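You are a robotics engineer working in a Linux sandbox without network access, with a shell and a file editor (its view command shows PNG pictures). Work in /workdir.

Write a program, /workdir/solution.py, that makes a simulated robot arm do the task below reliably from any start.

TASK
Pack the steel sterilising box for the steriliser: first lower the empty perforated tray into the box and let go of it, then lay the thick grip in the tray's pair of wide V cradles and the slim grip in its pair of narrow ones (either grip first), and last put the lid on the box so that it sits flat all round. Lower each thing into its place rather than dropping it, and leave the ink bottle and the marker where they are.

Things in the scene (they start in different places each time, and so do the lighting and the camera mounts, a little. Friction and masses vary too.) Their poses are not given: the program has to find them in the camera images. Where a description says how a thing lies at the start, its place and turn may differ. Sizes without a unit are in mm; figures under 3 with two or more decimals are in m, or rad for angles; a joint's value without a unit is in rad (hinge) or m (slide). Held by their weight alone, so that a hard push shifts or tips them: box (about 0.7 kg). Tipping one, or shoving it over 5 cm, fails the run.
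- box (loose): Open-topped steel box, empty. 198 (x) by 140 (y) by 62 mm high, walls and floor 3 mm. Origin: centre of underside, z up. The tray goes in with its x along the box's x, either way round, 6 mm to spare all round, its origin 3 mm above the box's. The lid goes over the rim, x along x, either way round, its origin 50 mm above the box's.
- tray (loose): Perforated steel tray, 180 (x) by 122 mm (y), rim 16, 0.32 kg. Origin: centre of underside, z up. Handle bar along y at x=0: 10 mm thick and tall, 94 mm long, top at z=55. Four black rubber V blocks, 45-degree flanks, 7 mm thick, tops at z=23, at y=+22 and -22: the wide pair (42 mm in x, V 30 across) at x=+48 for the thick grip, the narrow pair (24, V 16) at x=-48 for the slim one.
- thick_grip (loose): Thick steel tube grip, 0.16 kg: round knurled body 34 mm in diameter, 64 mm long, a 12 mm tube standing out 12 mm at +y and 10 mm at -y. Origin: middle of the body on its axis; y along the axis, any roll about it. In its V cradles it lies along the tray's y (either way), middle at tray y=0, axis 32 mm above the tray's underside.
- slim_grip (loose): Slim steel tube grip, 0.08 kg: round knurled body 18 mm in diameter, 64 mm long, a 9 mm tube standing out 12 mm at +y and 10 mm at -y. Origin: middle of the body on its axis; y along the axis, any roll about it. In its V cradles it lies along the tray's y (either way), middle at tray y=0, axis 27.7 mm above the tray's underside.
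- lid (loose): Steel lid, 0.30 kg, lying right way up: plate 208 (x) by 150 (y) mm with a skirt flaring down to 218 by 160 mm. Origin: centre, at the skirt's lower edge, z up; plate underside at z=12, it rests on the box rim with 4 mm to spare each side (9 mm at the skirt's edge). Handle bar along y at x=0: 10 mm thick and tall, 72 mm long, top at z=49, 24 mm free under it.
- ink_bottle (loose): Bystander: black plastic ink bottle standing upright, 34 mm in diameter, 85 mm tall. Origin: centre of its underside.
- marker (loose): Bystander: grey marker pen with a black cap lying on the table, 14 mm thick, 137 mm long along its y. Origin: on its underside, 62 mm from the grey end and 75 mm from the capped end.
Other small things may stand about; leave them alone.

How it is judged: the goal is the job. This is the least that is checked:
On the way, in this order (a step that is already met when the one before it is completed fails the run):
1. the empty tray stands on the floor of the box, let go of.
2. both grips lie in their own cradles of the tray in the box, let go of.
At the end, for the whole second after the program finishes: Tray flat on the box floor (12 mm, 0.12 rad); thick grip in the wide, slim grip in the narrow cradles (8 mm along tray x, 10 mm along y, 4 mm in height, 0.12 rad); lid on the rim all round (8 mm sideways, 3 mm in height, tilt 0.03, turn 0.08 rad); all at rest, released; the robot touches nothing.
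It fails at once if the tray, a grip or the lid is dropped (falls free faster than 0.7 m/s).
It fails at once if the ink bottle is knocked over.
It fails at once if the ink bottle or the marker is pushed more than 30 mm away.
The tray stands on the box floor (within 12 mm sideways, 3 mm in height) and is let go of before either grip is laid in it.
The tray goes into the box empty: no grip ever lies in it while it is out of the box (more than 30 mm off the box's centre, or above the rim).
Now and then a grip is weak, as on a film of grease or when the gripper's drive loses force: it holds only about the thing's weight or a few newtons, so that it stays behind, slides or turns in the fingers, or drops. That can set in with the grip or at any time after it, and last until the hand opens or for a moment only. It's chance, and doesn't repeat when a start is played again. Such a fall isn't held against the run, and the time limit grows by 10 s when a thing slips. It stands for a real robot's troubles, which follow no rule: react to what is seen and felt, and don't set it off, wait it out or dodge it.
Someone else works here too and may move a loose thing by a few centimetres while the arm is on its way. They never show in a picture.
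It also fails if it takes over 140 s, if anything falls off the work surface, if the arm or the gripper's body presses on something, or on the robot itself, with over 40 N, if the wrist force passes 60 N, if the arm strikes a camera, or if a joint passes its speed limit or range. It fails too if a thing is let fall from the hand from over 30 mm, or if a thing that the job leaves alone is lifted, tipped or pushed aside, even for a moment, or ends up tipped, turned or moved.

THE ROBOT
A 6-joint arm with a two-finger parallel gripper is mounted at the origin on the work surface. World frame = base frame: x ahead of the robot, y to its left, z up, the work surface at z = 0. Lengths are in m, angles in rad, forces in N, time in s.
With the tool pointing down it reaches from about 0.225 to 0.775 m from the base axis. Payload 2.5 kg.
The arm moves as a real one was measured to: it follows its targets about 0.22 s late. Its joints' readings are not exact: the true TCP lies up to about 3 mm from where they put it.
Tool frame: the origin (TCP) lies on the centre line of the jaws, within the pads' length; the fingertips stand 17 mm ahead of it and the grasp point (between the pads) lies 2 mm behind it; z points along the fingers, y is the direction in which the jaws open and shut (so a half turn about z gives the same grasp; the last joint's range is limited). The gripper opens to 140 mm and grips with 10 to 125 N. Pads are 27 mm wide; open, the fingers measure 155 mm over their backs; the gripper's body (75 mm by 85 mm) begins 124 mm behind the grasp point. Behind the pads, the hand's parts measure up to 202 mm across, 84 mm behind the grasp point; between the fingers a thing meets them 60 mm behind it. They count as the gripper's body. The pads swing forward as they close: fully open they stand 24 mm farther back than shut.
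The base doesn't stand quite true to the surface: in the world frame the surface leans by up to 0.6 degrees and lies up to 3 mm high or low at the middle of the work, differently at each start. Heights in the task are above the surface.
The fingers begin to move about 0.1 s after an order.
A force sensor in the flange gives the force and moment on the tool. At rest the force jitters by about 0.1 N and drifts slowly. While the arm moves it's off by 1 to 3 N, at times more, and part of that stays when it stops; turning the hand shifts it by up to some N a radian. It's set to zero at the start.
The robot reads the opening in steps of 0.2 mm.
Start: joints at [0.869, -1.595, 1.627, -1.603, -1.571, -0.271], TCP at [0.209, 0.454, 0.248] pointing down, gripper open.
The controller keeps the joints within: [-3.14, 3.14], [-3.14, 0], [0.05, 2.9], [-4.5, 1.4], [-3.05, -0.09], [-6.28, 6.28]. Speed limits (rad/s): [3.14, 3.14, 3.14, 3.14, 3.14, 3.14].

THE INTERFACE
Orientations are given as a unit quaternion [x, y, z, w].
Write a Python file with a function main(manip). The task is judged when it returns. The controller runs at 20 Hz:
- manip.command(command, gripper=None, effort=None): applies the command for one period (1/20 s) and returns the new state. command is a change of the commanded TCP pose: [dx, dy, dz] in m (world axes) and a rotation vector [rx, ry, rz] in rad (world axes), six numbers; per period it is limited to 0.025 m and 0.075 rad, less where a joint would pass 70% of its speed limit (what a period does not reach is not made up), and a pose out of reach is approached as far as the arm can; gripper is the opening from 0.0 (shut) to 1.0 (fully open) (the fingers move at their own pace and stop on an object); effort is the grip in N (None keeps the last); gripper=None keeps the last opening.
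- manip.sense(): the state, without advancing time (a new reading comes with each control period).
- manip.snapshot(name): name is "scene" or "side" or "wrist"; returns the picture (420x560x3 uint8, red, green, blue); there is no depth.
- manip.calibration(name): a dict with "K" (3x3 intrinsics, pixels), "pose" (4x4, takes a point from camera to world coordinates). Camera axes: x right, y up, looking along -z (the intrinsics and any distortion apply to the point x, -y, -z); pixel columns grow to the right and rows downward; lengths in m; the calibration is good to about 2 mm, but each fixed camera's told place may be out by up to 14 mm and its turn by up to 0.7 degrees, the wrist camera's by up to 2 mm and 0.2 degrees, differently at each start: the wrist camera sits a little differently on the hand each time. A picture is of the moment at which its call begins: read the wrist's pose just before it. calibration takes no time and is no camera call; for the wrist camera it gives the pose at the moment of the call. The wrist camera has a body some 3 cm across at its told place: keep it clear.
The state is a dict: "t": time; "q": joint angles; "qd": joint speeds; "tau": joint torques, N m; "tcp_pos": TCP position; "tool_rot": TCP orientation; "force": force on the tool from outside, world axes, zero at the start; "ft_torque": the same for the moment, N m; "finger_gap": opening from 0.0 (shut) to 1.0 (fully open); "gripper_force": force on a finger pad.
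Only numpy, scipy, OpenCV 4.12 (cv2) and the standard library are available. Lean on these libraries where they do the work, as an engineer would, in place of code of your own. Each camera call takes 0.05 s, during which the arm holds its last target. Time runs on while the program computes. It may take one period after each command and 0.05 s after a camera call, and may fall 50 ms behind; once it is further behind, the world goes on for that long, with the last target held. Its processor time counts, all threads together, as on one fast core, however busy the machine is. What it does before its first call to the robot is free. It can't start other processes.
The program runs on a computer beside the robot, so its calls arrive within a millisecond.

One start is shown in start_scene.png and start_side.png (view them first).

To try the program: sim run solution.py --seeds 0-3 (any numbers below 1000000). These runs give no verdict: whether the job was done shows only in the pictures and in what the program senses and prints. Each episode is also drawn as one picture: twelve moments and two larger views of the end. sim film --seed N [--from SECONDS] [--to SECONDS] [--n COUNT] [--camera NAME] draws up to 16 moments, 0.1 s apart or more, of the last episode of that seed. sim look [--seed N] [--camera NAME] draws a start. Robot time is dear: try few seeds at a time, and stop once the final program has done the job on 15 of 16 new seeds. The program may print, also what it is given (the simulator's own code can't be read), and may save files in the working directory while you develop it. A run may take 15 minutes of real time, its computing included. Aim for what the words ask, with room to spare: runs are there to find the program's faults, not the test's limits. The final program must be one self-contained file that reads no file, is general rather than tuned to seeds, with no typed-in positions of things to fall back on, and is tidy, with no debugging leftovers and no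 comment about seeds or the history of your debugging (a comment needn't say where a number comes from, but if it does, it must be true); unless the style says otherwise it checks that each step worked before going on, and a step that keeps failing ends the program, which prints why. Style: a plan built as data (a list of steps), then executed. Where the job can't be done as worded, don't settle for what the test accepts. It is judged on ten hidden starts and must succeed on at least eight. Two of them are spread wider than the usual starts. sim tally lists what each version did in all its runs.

View /workdir/start_scene.png

View /workdir/start_side.png

```bash
cd /workdir; ls -la; sim --help; sim run --help; sim look --help; sim film --help; nproc; python3 -c "import cv2,scipy,numpy;print(cv2.__version__,scipy.__version__,numpy.__version__)"
```

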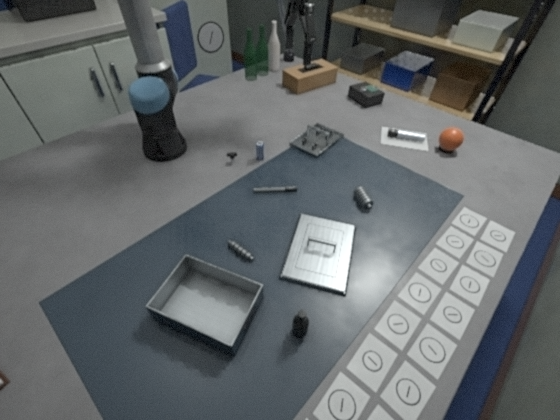

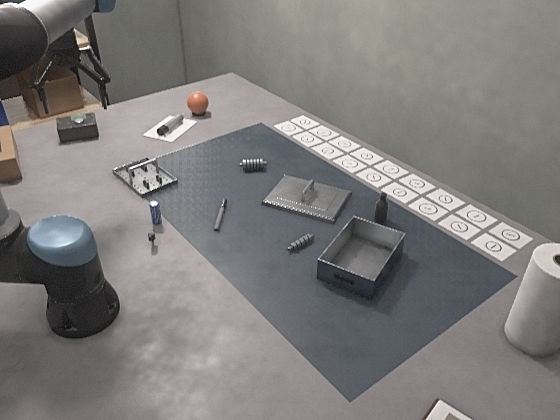

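```text
total 648
drwxr-xr-x  3 agent agent   4096 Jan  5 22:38 .
drwxr-xr-x 23 root  root    4096 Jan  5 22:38 ..
drwxr-xr-x  2 agent agent   4096 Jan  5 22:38 pics
-rw-r--r--  1 agent agent 329231 Jan  1  1970 start_scene.png
-rw-r--r--  1 agent agent 318404 Jan  1  1970 start_side.png
usage: sim [-h] {run,look,film,tally} ...

positional arguments:
  {run,look,film,tally}

options:
  -h, --help            show this help message and exit
usage: sim run [-h] [--seeds SEEDS] [--film] program

positional arguments:
  program

options:
  -h, --help     show this help message and exit
  --seeds SEEDS
  --film
usage: sim look [-h] [--seed SEED] [--camera CAMERA]

options:
  -h, --help       show this help message and exit
  --seed SEED
  --camera CAMERA
usage: sim film [-h] [--seed SEED] [--from START] [--to STOP] [--n N]
                [--camera CAMERA]

options:
  -h, --help       show this help message and exit
  --seed SEED
  --from START
  --to STOP
  --n N
  --camera CAMERA
4
4.12.0 1.16.1 2.3.5
```

```bash
cd /workdir; for s in 0 1 2 3 4 5; do sim look --seed $s; done; sim look --seed 0 --camera wrist; ls pics; sim tally
```

```text
picture: /workdir/pics/look_1.png
picture: /workdir/pics/look_2.png
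picture: /workdir/pics/look_3.png
picture: /workdir/pics/look_4.png
picture: /workdir/pics/look_5.png
picture: /workdir/pics/look_6.png
picture: /workdir/pics/look_7.png
look_1.png
look_2.png
look_3.png
look_4.png
look_5.png
look_6.png
look_7.png
no runs yet
```

```bash
cd /workdir; for s in 6 7 8 9 10; do sim look --seed $s; done; python3 -c "
import cv2,numpy as np
ims=[cv2.imread(f'pics/look_{i}.png') for i in range(1,13)]
print([i.shape for i in ims])
cv2.imwrite('m.png',np.vstack([np.hstack(ims[i:i+3]) for i in range(0,12,3)]))"
```

View /workdir/m.png

```text
picture: /workdir/pics/look_8.png
picture: /workdir/pics/look_9.png
picture: /workdir/pics/look_10.png
picture: /workdir/pics/look_11.png
picture: /workdir/pics/look_12.png
[(420, 560, 3), (420, 560, 3), (420, 560, 3), (420, 560, 3), (420, 560, 3), (420, 560, 3), (420, 560, 3), (420, 560, 3), (420, 560, 3), (420, 560, 3), (420, 560, 3), (420, 560, 3)]
```

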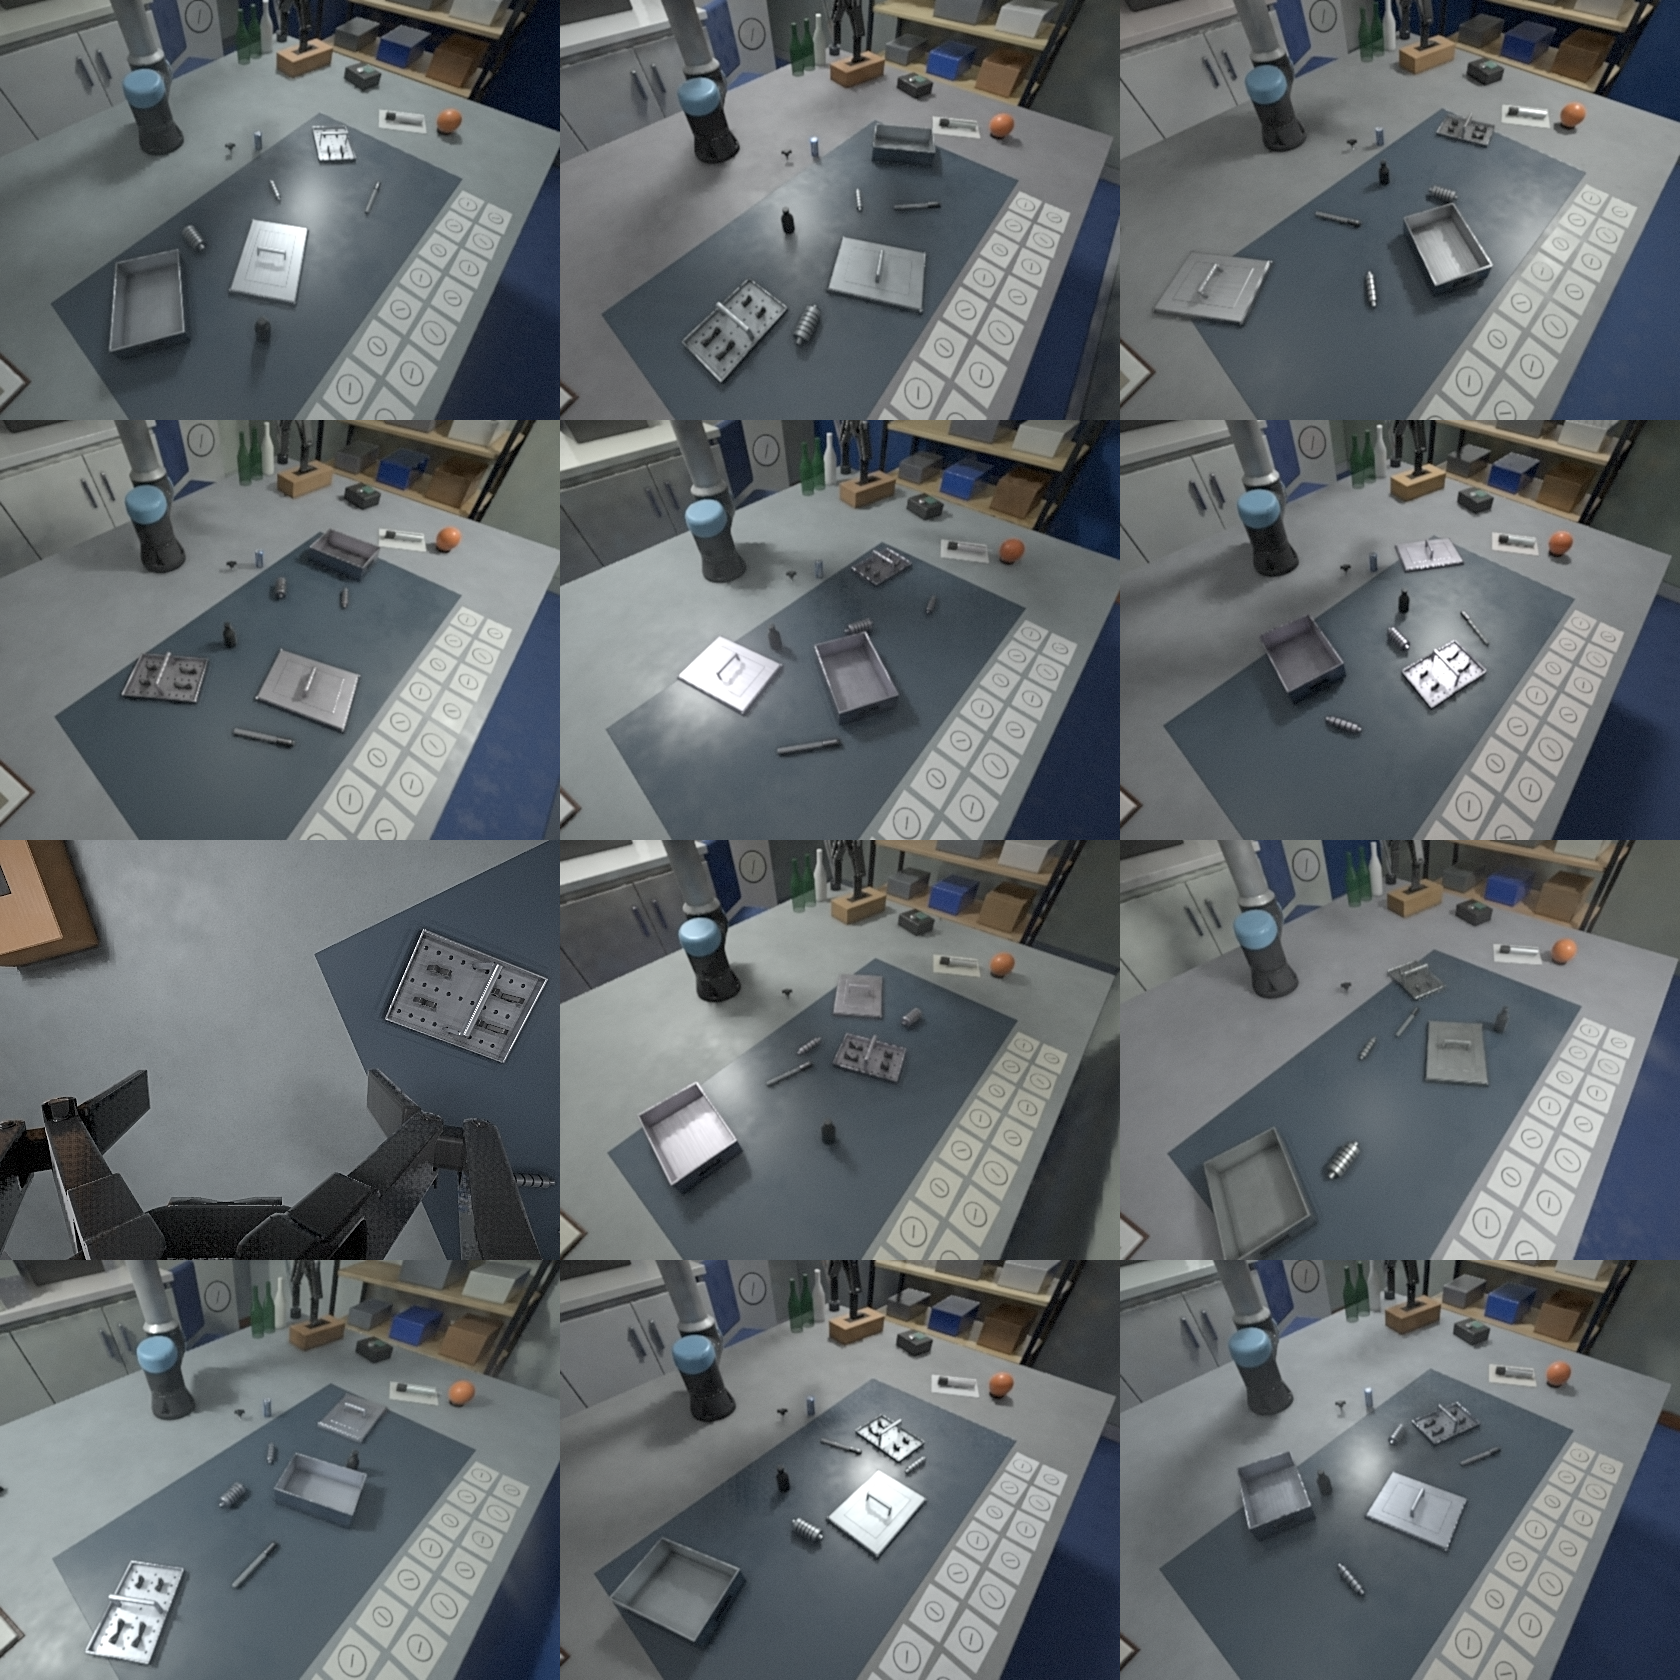

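```bash
cd /workdir; mkdir -p dev data; cat > dev/probe.py <<'E'
import numpy as np
def main(manip):
    np.set_printoptions(precision=4,suppress=True)
    print(manip.sense())
    for n in ("scene","side","wrist"):
        print(n,manip.calibration(n))
E
sim run dev/probe.py --seeds 0
```

```text
seed 0: ran (1.3 s)
  peaks (forces smoothed over 0.04 s; joint_speed as a share of its limit): {'wrist_N': 0.02, 'joint_speed': 0.0}
  printed:
    {'t': 0.0, 'q': array([ 0.8687, -1.5945,  1.6272, -1.6035, -1.5708, -0.2713]), 'qd': array([ 0.0004, -0.0003, -0.0005, -0.0007, -0.0003,  0.0005]), 'tau': array([ -0.0154, -22.7172, -23.6945,  -2.6377,  -0.01  ,   0.0032]), 'tcp_pos': array([0.2088, 0.4543, 0.2482]), 'tool_rot': array([0.8419, 0.5396, 0.    , 0.    ]), 'force': array([0., 0., 0.]), 'ft_torque': array([-0.    , -0.0006,  0.0003]), 'gripper_force': 0.0, 'finger_gap': 0.9997499999999999}
    scene {'K': array([[304.2626,   0.    , 277.6026],
           [  0.    , 304.2626, 209.7931],
           [  0.    ,   0.    ,   1.    ]]), 'pose': array([[ 0.7536, -0.5027,  0.4235,  0.8804],
           [ 0.6573,  0.5711, -0.4918, -0.3976],
           [ 0.0053,  0.649 ,  0.7608,  0.6842],
           [ 0.    ,  0.    ,  0.    ,  1.    ]])}
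    side {'K': array([[515.0541,   0.    , 276.3726],
           [  0.    , 515.0541, 212.9806],
           [  0.    ,   0.    ,   1.    ]]), 'pose': array([[ 0.7931,  0.3422, -0.5039, -0.1547],
           [-0.6091,  0.442 , -0.6585, -0.9017],
           [-0.0026,  0.8292,  0.559 ,  0.8071],
           [ 0.    ,  0.    ,  0.    ,  1.    ]])}
    wrist {'K': array([[324.842 ,   0.    , 282.5563],
           [  0.    , 324.842 , 206.4278],
           [  0.    ,   0.    ,   1.    ]]), 'pose': array([[ 0.9088,  0.4082,  0.0865,  0.2525],
           [-0.4172,  0.8892,  0.1879,  0.5101],
           [-0.0002, -0.2069,  0.9784,  0.4553],
           [ 0.    ,  0.    ,  0.    ,  1.    ]])}
1 run
```

```bash
cd /workdir; cat > dev/collect.py <<'E'
import numpy as np, pickle, time, os
from scipy.spatial.transform import Rotation as Rot
def down(yaw,tilt=0):
    return Rot.from_euler('z',yaw)*Rot.from_euler('y',-tilt)*Rot.from_euler('x',np.pi)
class A:
    def __init__(s,m):
        s.m=m; s.s=m.sense(); s.p=s.s['tcp_pos'].copy(); s.R=Rot.from_quat(s.s['tool_rot']); s.log=[]
    def step(s,p,R,g=None,e=None):
        s.s=s.m.command(np.r_[p-s.p,(R*s.R.inv()).as_rotvec()],g,e); s.p=p.copy(); s.R=R; s.log.append((s.p,s.s))
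    def wait(s,n,g=None):
        for i in range(n): s.step(s.p,s.R,g)
    def move(s,p,R,v=.35,w=1.2):
        p=np.array(p,float);p0=s.p.copy();R0=s.R;rv=(R*R0.inv()).as_rotvec()
        T=max(np.linalg.norm(p-p0)/v,np.linalg.norm(rv)/w,.2)*1.5;n=int(np.ceil(T*20))
        for i in range(1,n+1):
            u=i/n;u=u*u*(3-2*u); s.step(p0+u*(p-p0),Rot.from_rotvec(rv*u)*R0)
def main(m):
    np.set_printoptions(precision=4,suppress=True)
    a=A(m);V=[]
    def snap(n,tag):
        c=m.calibration(n);st=m.sense();V.append(dict(name=n,tag=tag,K=c['K'],pose=c['pose'],state=st,img=m.snapshot(n)))
    for n in('scene','side','wrist'):snap(n,'start')
    for az in (60,36,12,-12,-36,-60):
        az=np.radians(az);a.move([.5*np.cos(az),.5*np.sin(az),.36],down(az,.1));a.wait(10)
        print(a.s['t'],a.s['tcp_pos']-a.p,a.s['force'])
        snap('wrist','survey')
    for g in (.6,.4,.25,0):
        a.wait(16,g);snap('wrist','gap');print(g,a.s['finger_gap'],a.s['gripper_force'])
    key=int(abs(V[0]['pose'][0,3])*1e6)%100000
    print(key)
    pickle.dump((V,a.log),open(f'data/s_{key}.pkl','wb'))
E
sim run dev/collect.py --seeds 0-5; ls data
```

```text
seed 0: ran (13.2 s)
  peaks (forces smoothed over 0.04 s; joint_speed as a share of its limit): {'wrist_N': 1.43, 'joint_speed': 0.21}
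  printed:
    1.2 [-0.0002  0.0002 -0.0006] [1.0241 0.348  0.2355]
    2.65 [-0.0004  0.0004 -0.    ] [ 4.5817 -1.6911  0.5265]
    4.1 [-0.0002  0.0005 -0.    ] [ 6.2412 -4.4547  0.7147]
    5.55 [ 0.      0.0005 -0.    ] [ 7.6926 -8.7067  1.0099]
    7.0 [ 0.0002  0.0005 -0.    ] [  6.6431 -11.9219   0.7288]
    8.45 [ 0.0004  0.0003 -0.    ] [  4.626  -15.6667   1.3096]
    0.6 0.6000714285714285 0.0
    0.4 0.3996785714285714 0.0
    0.25 0.25021428571428567 0.0
    0 0.0 0.0
    80445
seed 1: ran (13.2 s)
  peaks (forces smoothed over 0.04 s; joint_speed as a share of its limit): {'wrist_N': 1.41, 'joint_speed': 0.21}
  printed:
    1.2 [-0.0002  0.0001 -0.0006] [-0.5791 -0.2828 -0.4404]
    2.65 [-0.0004  0.0004 -0.    ] [-3.5529 -0.6131 -0.3168]
    4.1 [-0.0002  0.0005 -0.    ] [-6.3161 -0.2175 -0.8981]
    5.55 [ 0.      0.0005 -0.    ] [-8.0903  0.762  -0.1648]
    7.0 [ 0.0002  0.0005 -0.    ] [-8.9971  3.3374 -0.1908]
    8.45 [ 0.0004  0.0003 -0.    ] [-9.9549  5.8026 -0.6306]
    0.6 0.6000714285714285 0.0
    0.4 0.3996785714285714 0.0
    0.25 0.25021428571428567 0.0
    0 0.0 0.0
    91841
seed 2: ran (13.2 s)
  peaks (forces smoothed over 0.04 s; joint_speed as a share of its limit): {'wrist_N': 1.42, 'joint_speed': 0.21}
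  printed:
    1.2 [-0.0002  0.0001 -0.0006] [-0.6864 -0.6447  0.13  ]
    2.65 [-0.0004  0.0004 -0.    ] [-0.786  -0.879  -0.4187]
    4.1 [-0.0002  0.0005 -0.    ] [-1.2775 -1.6347  0.0146]
    5.55 [ 0.      0.0005 -0.    ] [-2.9931 -1.2309 -0.0208]
    7.0 [ 0.0002  0.0005 -0.    ] [-3.2865 -0.5371  0.0812]
    8.45 [ 0.0004  0.0003 -0.    ] [-3.2671 -0.2149 -0.2648]
    0.6 0.6000714285714285 0.0
    0.4 0.3996785714285714 0.0
    0.25 0.25021428571428567 0.0
    0 0.0 0.0
    95902
seed 3: ran (13.2 s)
  peaks (forces smoothed over 0.04 s; joint_speed as a share of its limit): {'wrist_N': 1.45, 'joint_speed': 0.21}
  printed:
    1.2 [-0.0002  0.0002 -0.0006] [ 0.0459 -0.5227 -0.9155]
    2.65 [-0.0004  0.0004 -0.    ] [ 0.1579 -0.6456 -0.6305]
    4.1 [-0.0002  0.0005 -0.    ] [ 0.0027 -1.3091 -0.0762]
    5.55 [ 0.      0.0005 -0.    ] [ 0.7259 -2.5048 -0.6346]
    7.0 [ 0.0002  0.0005 -0.    ] [-0.2821 -3.0551 -0.282 ]
    8.45 [ 0.0004  0.0003 -0.    ] [-0.864  -3.4494 -0.5917]
    0.6 0.6000714285714285 0.0
    0.4 0.3996785714285714 0.0
    0.25 0.25021428571428567 0.0
    0 0.0 0.0
    92310
seed 4: ran (13.2 s)
  peaks (forces smoothed over 0.04 s; joint_speed as a share of its limit): {'wrist_N': 1.42, 'joint_speed': 0.21}
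  printed:
    1.2 [-0.0002  0.0002 -0.0006] [ 0.3039  0.162  -0.7177]
    2.65 [-0.0004  0.0004 -0.    ] [-1.0231  2.8731 -0.211 ]
    4.1 [-0.0002  0.0005 -0.    ] [-0.6229  4.5418 -0.5295]
    5.55 [ 0.      0.0005 -0.    ] [ 0.676   6.4041 -0.2281]
    7.0 [ 0.0002  0.0005 -0.    ] [ 2.6495  6.9387 -0.6227]
    8.45 [ 0.0004  0.0003 -0.    ] [ 4.3529  8.224  -0.5838]
    0.6 0.6000714285714285 0.0
    0.4 0.3996785714285714 0.0
    0.25 0.25021428571428567 0.0
    0 0.0 0.0
    99557
seed 5: ran (13.2 s)
  peaks (forces smoothed over 0.04 s; joint_speed as a share of its limit): {'wrist_N': 1.43, 'joint_speed': 0.21}
  printed:
    1.2 [-0.0002  0.0002 -0.0006] [ 0.0065 -1.09   -0.0585]
    2.65 [-0.0004  0.0004 -0.    ] [ 1.2572 -0.9048  0.5644]
    4.1 [-0.0002  0.0005 -0.    ] [ 2.7082 -0.6997  0.7828]
    5.55 [ 0.      0.0005 -0.    ] [ 4.584  -1.9336 -0.4826]
    7.0 [ 0.0002  0.0005 -0.    ] [ 4.6085 -2.1937 -0.0886]
    8.45 [ 0.0004  0.0003 -0.    ] [ 5.2279 -3.879   0.2559]
    0.6 0.6000714285714285 0.0
    0.4 0.3996785714285714 0.0
    0.25 0.25021428571428567 0.0
    0 0.0 0.0
    90593
seed 0 drawn, picture: /workdir/pics/film_7_0.png
seed 1 drawn, picture: /workdir/pics/film_7_1.png
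seed 2 drawn, picture: /workdir/pics/film_7_2.png
seed 3 drawn, picture: /workdir/pics/film_7_3.png
seed 4 drawn, picture: /workdir/pics/film_7_4.png
seed 5 drawn, picture: /workdir/pics/film_7_5.png
6 run
s_80445.pkl
s_90593.pkl
s_91841.pkl
s_92310.pkl
s_95902.pkl
s_99557.pkl
```

```bash
cd /workdir; i=0; for k in 80445 91841 95902 92310 99557 90593; do mv data/s_$k.pkl data/s$i.pkl; i=$((i+1)); done; python3 -c "
import cv2,numpy as np,pickle
ims=[]
for s in (0,4):
  V,L=pickle.load(open(f'data/s{s}.pkl','rb'))
  ims+=[v['img'][...,::-1] for v in V if v['tag']=='survey']
cv2.imwrite('m.png',np.vstack([np.hstack(ims[i:i+3]) for i in range(0,12,3)]))
ims=[v['img'][...,::-1] for v in V if v['tag']=='gap']
for s in (1,2,3,5):
  V,L=pickle.load(open(f'data/s{s}.pkl','rb'))
  ims+=[v['img'][...,::-1] for v in V if v['tag']=='survey'][1::3]
cv2.imwrite('m2.png',np.vstack([np.hstack(ims[i:i+3]) for i in range(0,12,3)]))
"
```

View /workdir/m.png

View /workdir/m2.png

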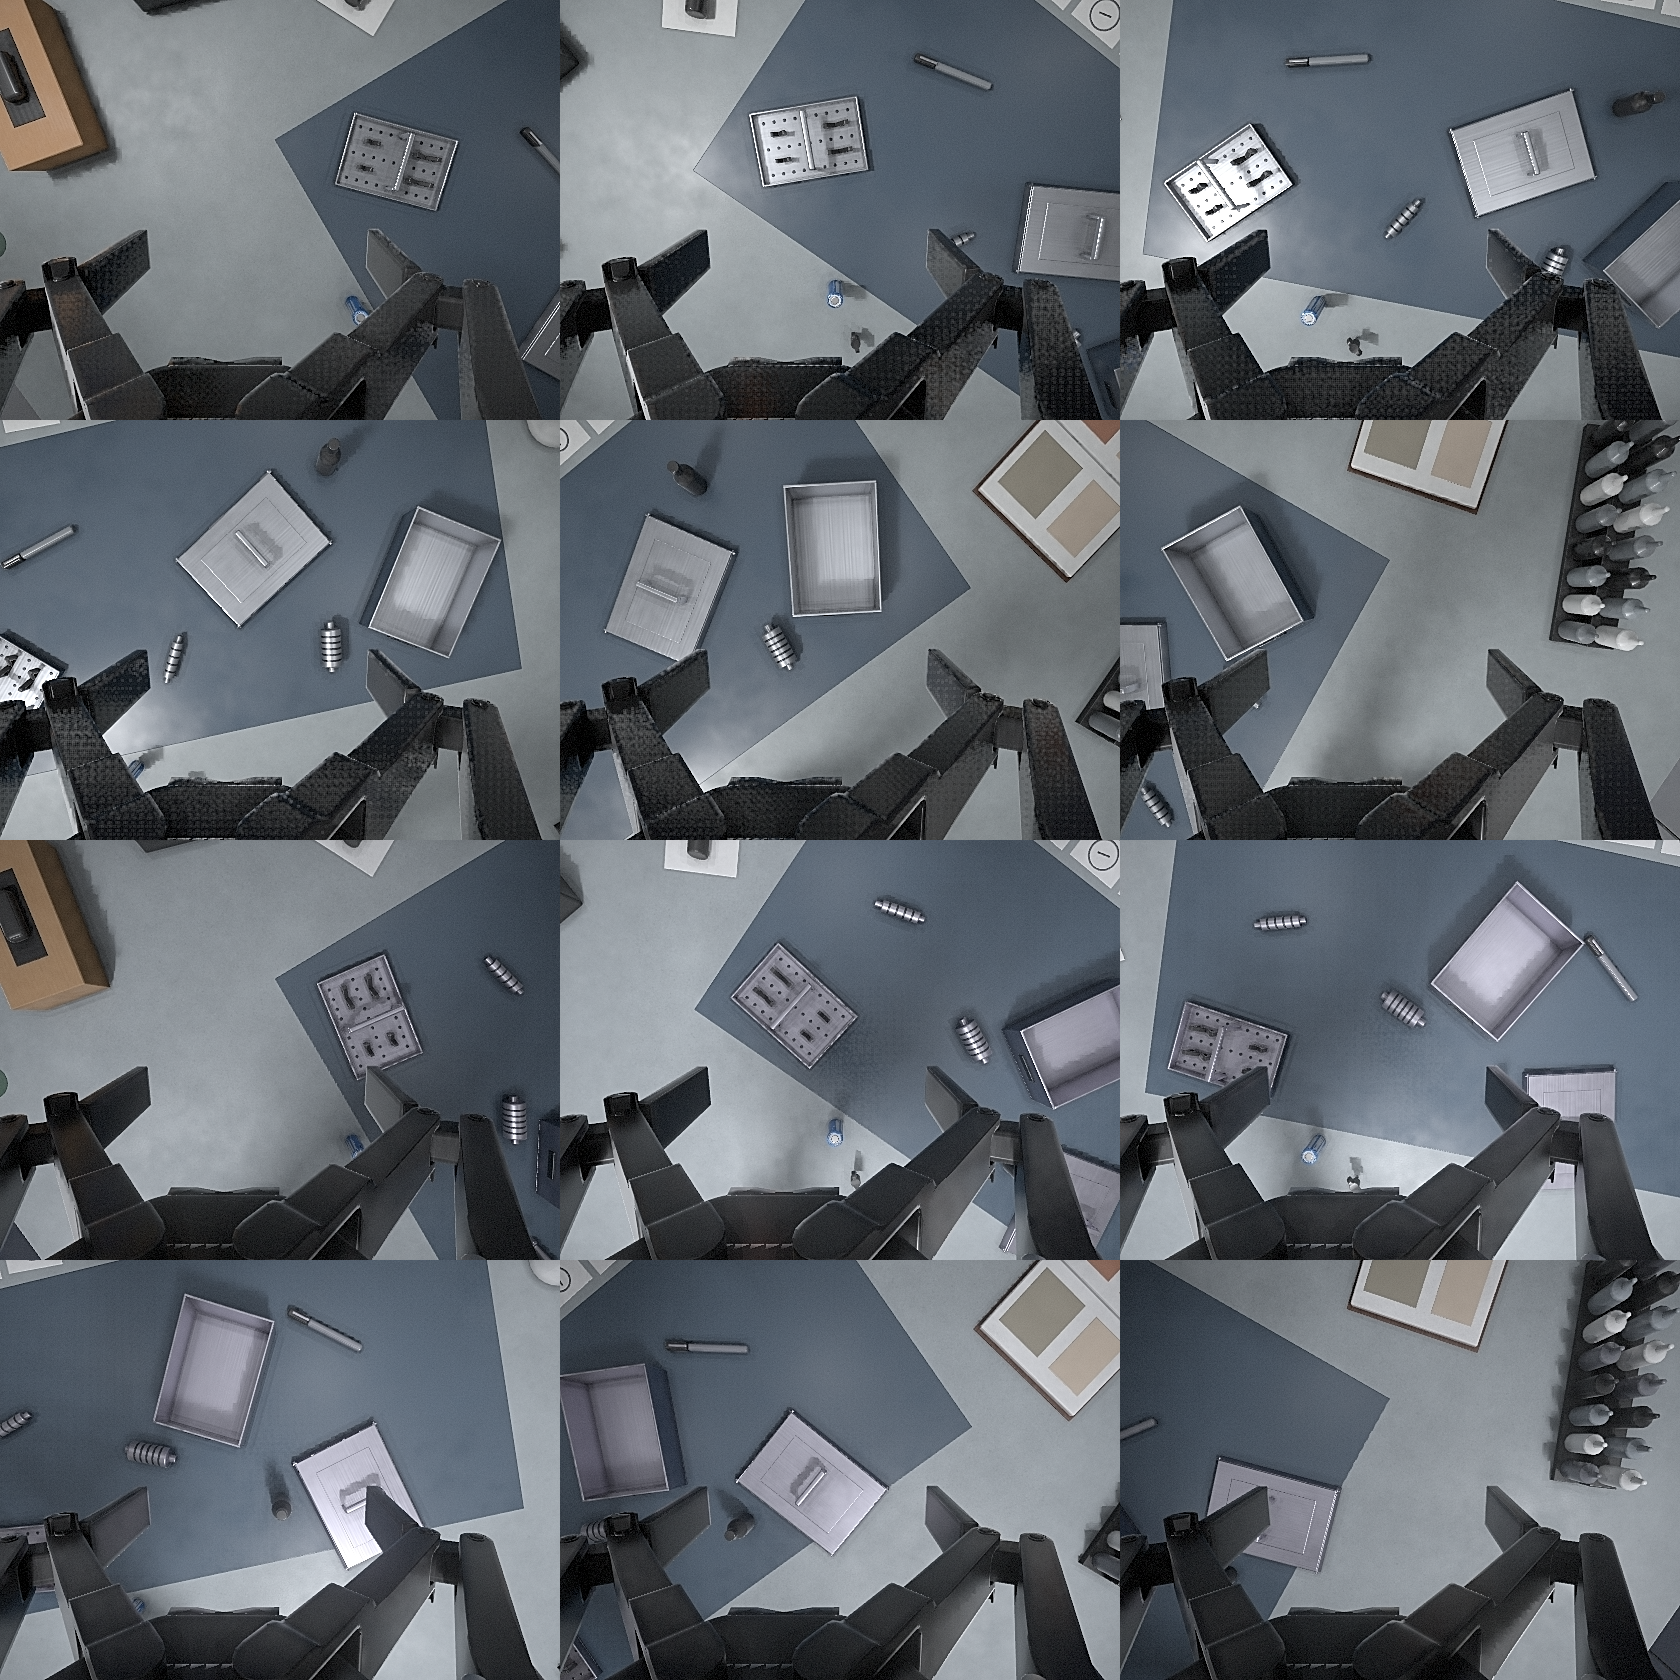

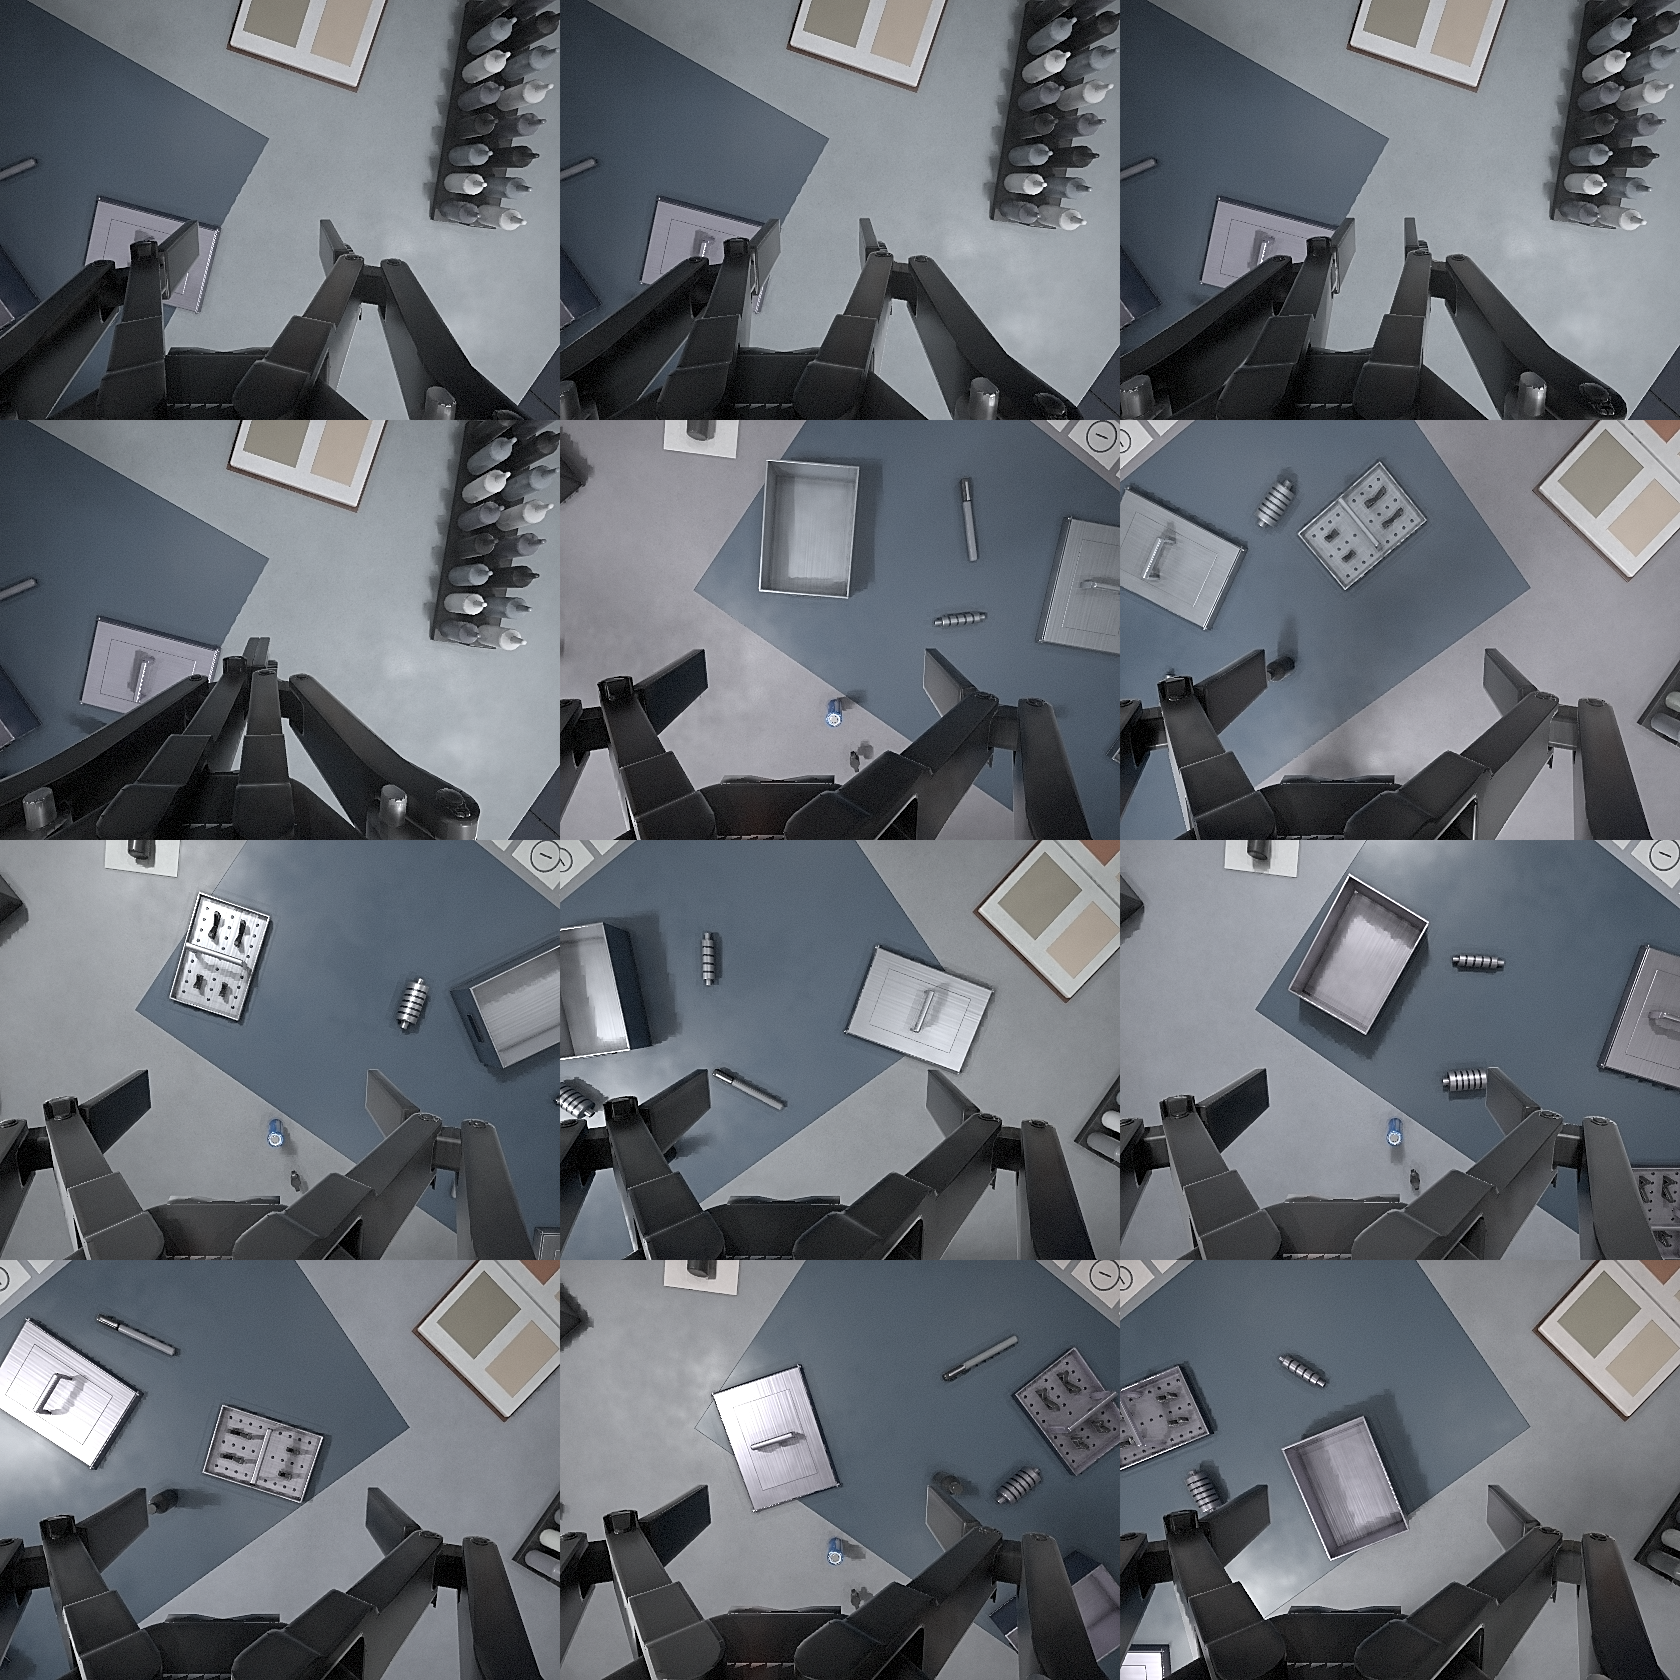

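```bash
cd /workdir; cat > dev/o.py <<'E'
import cv2,numpy as np,pickle
def ortho(v,z,x0=.1,y0=-.7,res=.0015,w=500,h=930):
    T=np.linalg.inv(v['pose']);P=v['K']@np.diag([1,-1,-1])@T[:3]
    H=P@np.array([[res,0,x0],[0,res,y0],[0,0,z],[0,0,1]])
    m=np.ones((420,560),np.float32);m[225:]=0;m[225:340,155:330]=1
    return cv2.warpPerspective(v['img'],H,(w,h),flags=cv2.INTER_LINEAR|cv2.WARP_INVERSE_MAP),cv2.warpPerspective(m,H,(w,h),flags=cv2.WARP_INVERSE_MAP)
out=[]
for s in range(6):
    V,L=pickle.load(open(f'data/s{s}.pkl','rb'))
    o=[ortho(v,.0) for v in V if v['tag']=='survey']
    out.append((sum(a*m[...,None] for a,m in o)/(1e-6+sum(m for a,m in o))[...,None])[...,::-1])
cv2.imwrite('m.png',np.vstack([np.hstack(out[:3]),np.hstack(out[3:])]))
V,L=pickle.load(open(f'data/s0.pkl','rb'));S=[v['img'][...,::-1] for v in V if v['tag']=='survey']
c=[S[1][70:210,180:320],S[3][55:215,175:335],S[4][50:210,200:360],S[3][190:260,297:367],S[3][205:275,140:210],V[2]['img'][70:240,380:550,::-1]]
c=[cv2.resize(i,(560,560),interpolation=cv2.INTER_CUBIC) for i in c]
cv2.imwrite('m2.png',np.vstack([np.hstack(c[:3]),np.hstack(c[3:])]))
for p,s in L[20:60]: print(s['t'],p.round(4),s['tcp_pos'].round(4),s['force'].round(2))
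for p,s in L[-64:-40]: print(s['t'],s['finger_gap'])
E
python3 dev/o.py
```

View /workdir/m.png

View /workdir/m2.png

```text
1.2 [0.25  0.433 0.36 ] [0.2498 0.4332 0.3594] [1.02 0.35 0.24]
1.3 [0.2514 0.4318 0.36  ] [0.2499 0.4331 0.3598] [ 0.82 -0.18  0.61]
1.35 [0.2553 0.4282 0.36  ] [0.25   0.433  0.3598] [ 0.69 -0.14  0.58]
1.4 [0.2614 0.4227 0.36  ] [0.2506 0.4325 0.3599] [0.39 1.17 0.09]
1.45 [0.2695 0.4155 0.36  ] [0.252  0.4312 0.3599] [0.   0.42 0.66]
1.5 [0.2791 0.4068 0.36  ] [0.2547 0.4288 0.36  ] [-0.16  1.63  0.59]
1.55 [0.2901 0.3969 0.36  ] [0.259 0.425 0.36 ] [-0.27  1.24  0.65]
1.6 [0.3019 0.3863 0.36  ] [0.2649 0.4199 0.36  ] [0.13 1.83 0.5 ]
1.65 [0.3144 0.375  0.36  ] [0.2724 0.4134 0.36  ] [0.82 1.65 0.94]
1.7 [0.3273 0.3635 0.36  ] [0.2813 0.4057 0.36  ] [0.37 0.35 0.63]
1.75 [0.3401 0.3519 0.36  ] [0.2913 0.397  0.3601] [ 0.88  1.17 -0.04]
1.8 [0.3526 0.3406 0.36  ] [0.3022 0.3875 0.3601] [0.86 0.19 0.41]
1.85 [0.3645 0.33   0.36  ] [0.3138 0.3773 0.3601] [ 2.62 -0.37  0.26]
1.9 [0.3754 0.3201 0.36  ] [0.3257 0.3668 0.36  ] [ 2.72 -0.88  0.73]
1.95 [0.385  0.3114 0.36  ] [0.3376 0.3563 0.36  ] [ 3.94 -0.41  0.13]
2.0 [0.3931 0.3042 0.36  ] [0.3493 0.3458 0.36  ] [ 2.81 -1.1   0.7 ]
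2.05 [0.3992 0.2987 0.36  ] [0.3603 0.3358 0.36  ] [ 4.67 -1.42  0.84]
2.1 [0.4031 0.2951 0.36  ] [0.3704 0.3265 0.3599] [ 3.5  -1.67  1.13]
2.15 [0.4045 0.2939 0.36  ] [0.3794 0.3183 0.3599] [ 3.56 -1.14  0.33]
2.2 [0.4045 0.2939 0.36  ] [0.3868 0.3113 0.3599] [ 3.31 -2.02  0.75]
2.25 [0.4045 0.2939 0.36  ] [0.3924 0.3058 0.36  ] [ 4.57 -2.24  1.29]
2.3 [0.4045 0.2939 0.36  ] [0.3965 0.3019 0.3599] [ 4.2  -1.27  0.97]
2.35 [0.4045 0.2939 0.36  ] [0.3992 0.2992 0.3599] [ 4.57 -2.41  0.18]
2.4 [0.4045 0.2939 0.36  ] [0.4011 0.2973 0.3599] [ 4.04 -1.64  0.16]
2.45 [0.4045 0.2939 0.36  ] [0.4023 0.2961 0.3599] [ 3.95 -1.36  0.6 ]
2.5 [0.4045 0.2939 0.36  ] [0.4031 0.2953 0.36  ] [ 3.99 -1.93  0.43]
2.55 [0.4045 0.2939 0.36  ] [0.4036 0.2948 0.36  ] [ 4.12 -1.92  0.48]
2.6 [0.4045 0.2939 0.36  ] [0.4039 0.2945 0.36  ] [ 4.17 -1.73  0.7 ]
2.65 [0.4045 0.2939 0.36  ] [0.4041 0.2943 0.36  ] [ 4.58 -1.69  0.53]
2.75 [0.4053 0.2922 0.36  ] [0.4044 0.294  0.36  ] [ 3.92 -1.67  0.5 ]
2.8 [0.4074 0.2874 0.36  ] [0.4045 0.2939 0.36  ] [ 4.28 -1.54  0.44]
2.85 [0.4108 0.2798 0.36  ] [0.4048 0.2932 0.36  ] [ 3.72 -1.62  0.71]
2.9 [0.4152 0.2699 0.36  ] [0.4056 0.2915 0.36  ] [ 4.23 -1.09  0.84]
2.95 [0.4205 0.2581 0.36  ] [0.4071 0.2881 0.36  ] [ 4.03 -0.48  1.29]
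3.0 [0.4264 0.2446 0.36  ] [0.4095 0.2829 0.36  ] [ 3.48 -1.8   0.76]
3.05 [0.4329 0.2301 0.36  ] [0.4128 0.2758 0.36  ] [ 4.37 -1.56  1.01]
3.1 [0.4398 0.2147 0.36  ] [0.417  0.2669 0.36  ] [ 4.68 -0.23  1.14]
3.15 [0.4468 0.1989 0.36  ] [0.422  0.2563 0.36  ] [ 4.58 -1.08  0.15]
3.2 [0.4538 0.1832 0.36  ] [0.4276 0.2442 0.3601] [ 3.97 -2.13  0.57]
3.25 [0.4607 0.1678 0.36  ] [0.4337 0.231  0.3601] [ 4.98 -2.37  1.25]
8.55 0.9997499999999999
8.6 0.9997499999999999
8.65 0.928892857142857
8.7 0.8403214285714284
8.75 0.7517499999999999
8.8 0.6620714285714284
8.85 0.6033928571428571
8.9 0.6000714285714285
8.95 0.6000714285714285
9.0 0.6000714285714285
9.05 0.6000714285714285
9.1 0.6000714285714285
9.15 0.6000714285714285
9.2 0.6000714285714285
9.25 0.6000714285714285
9.3 0.6000714285714285
9.4 0.6000714285714285
9.45 0.6000714285714285
9.5 0.5292142857142856
9.55 0.4406428571428571
9.6 0.4018928571428571
9.65 0.3996785714285714
9.7 0.3996785714285714
9.75 0.3996785714285714
[ WARN:0@0.348] global loadsave.cpp:1063 imwrite_ Unsupported depth image for selected encoder is fallbacked to CV_8U.
```

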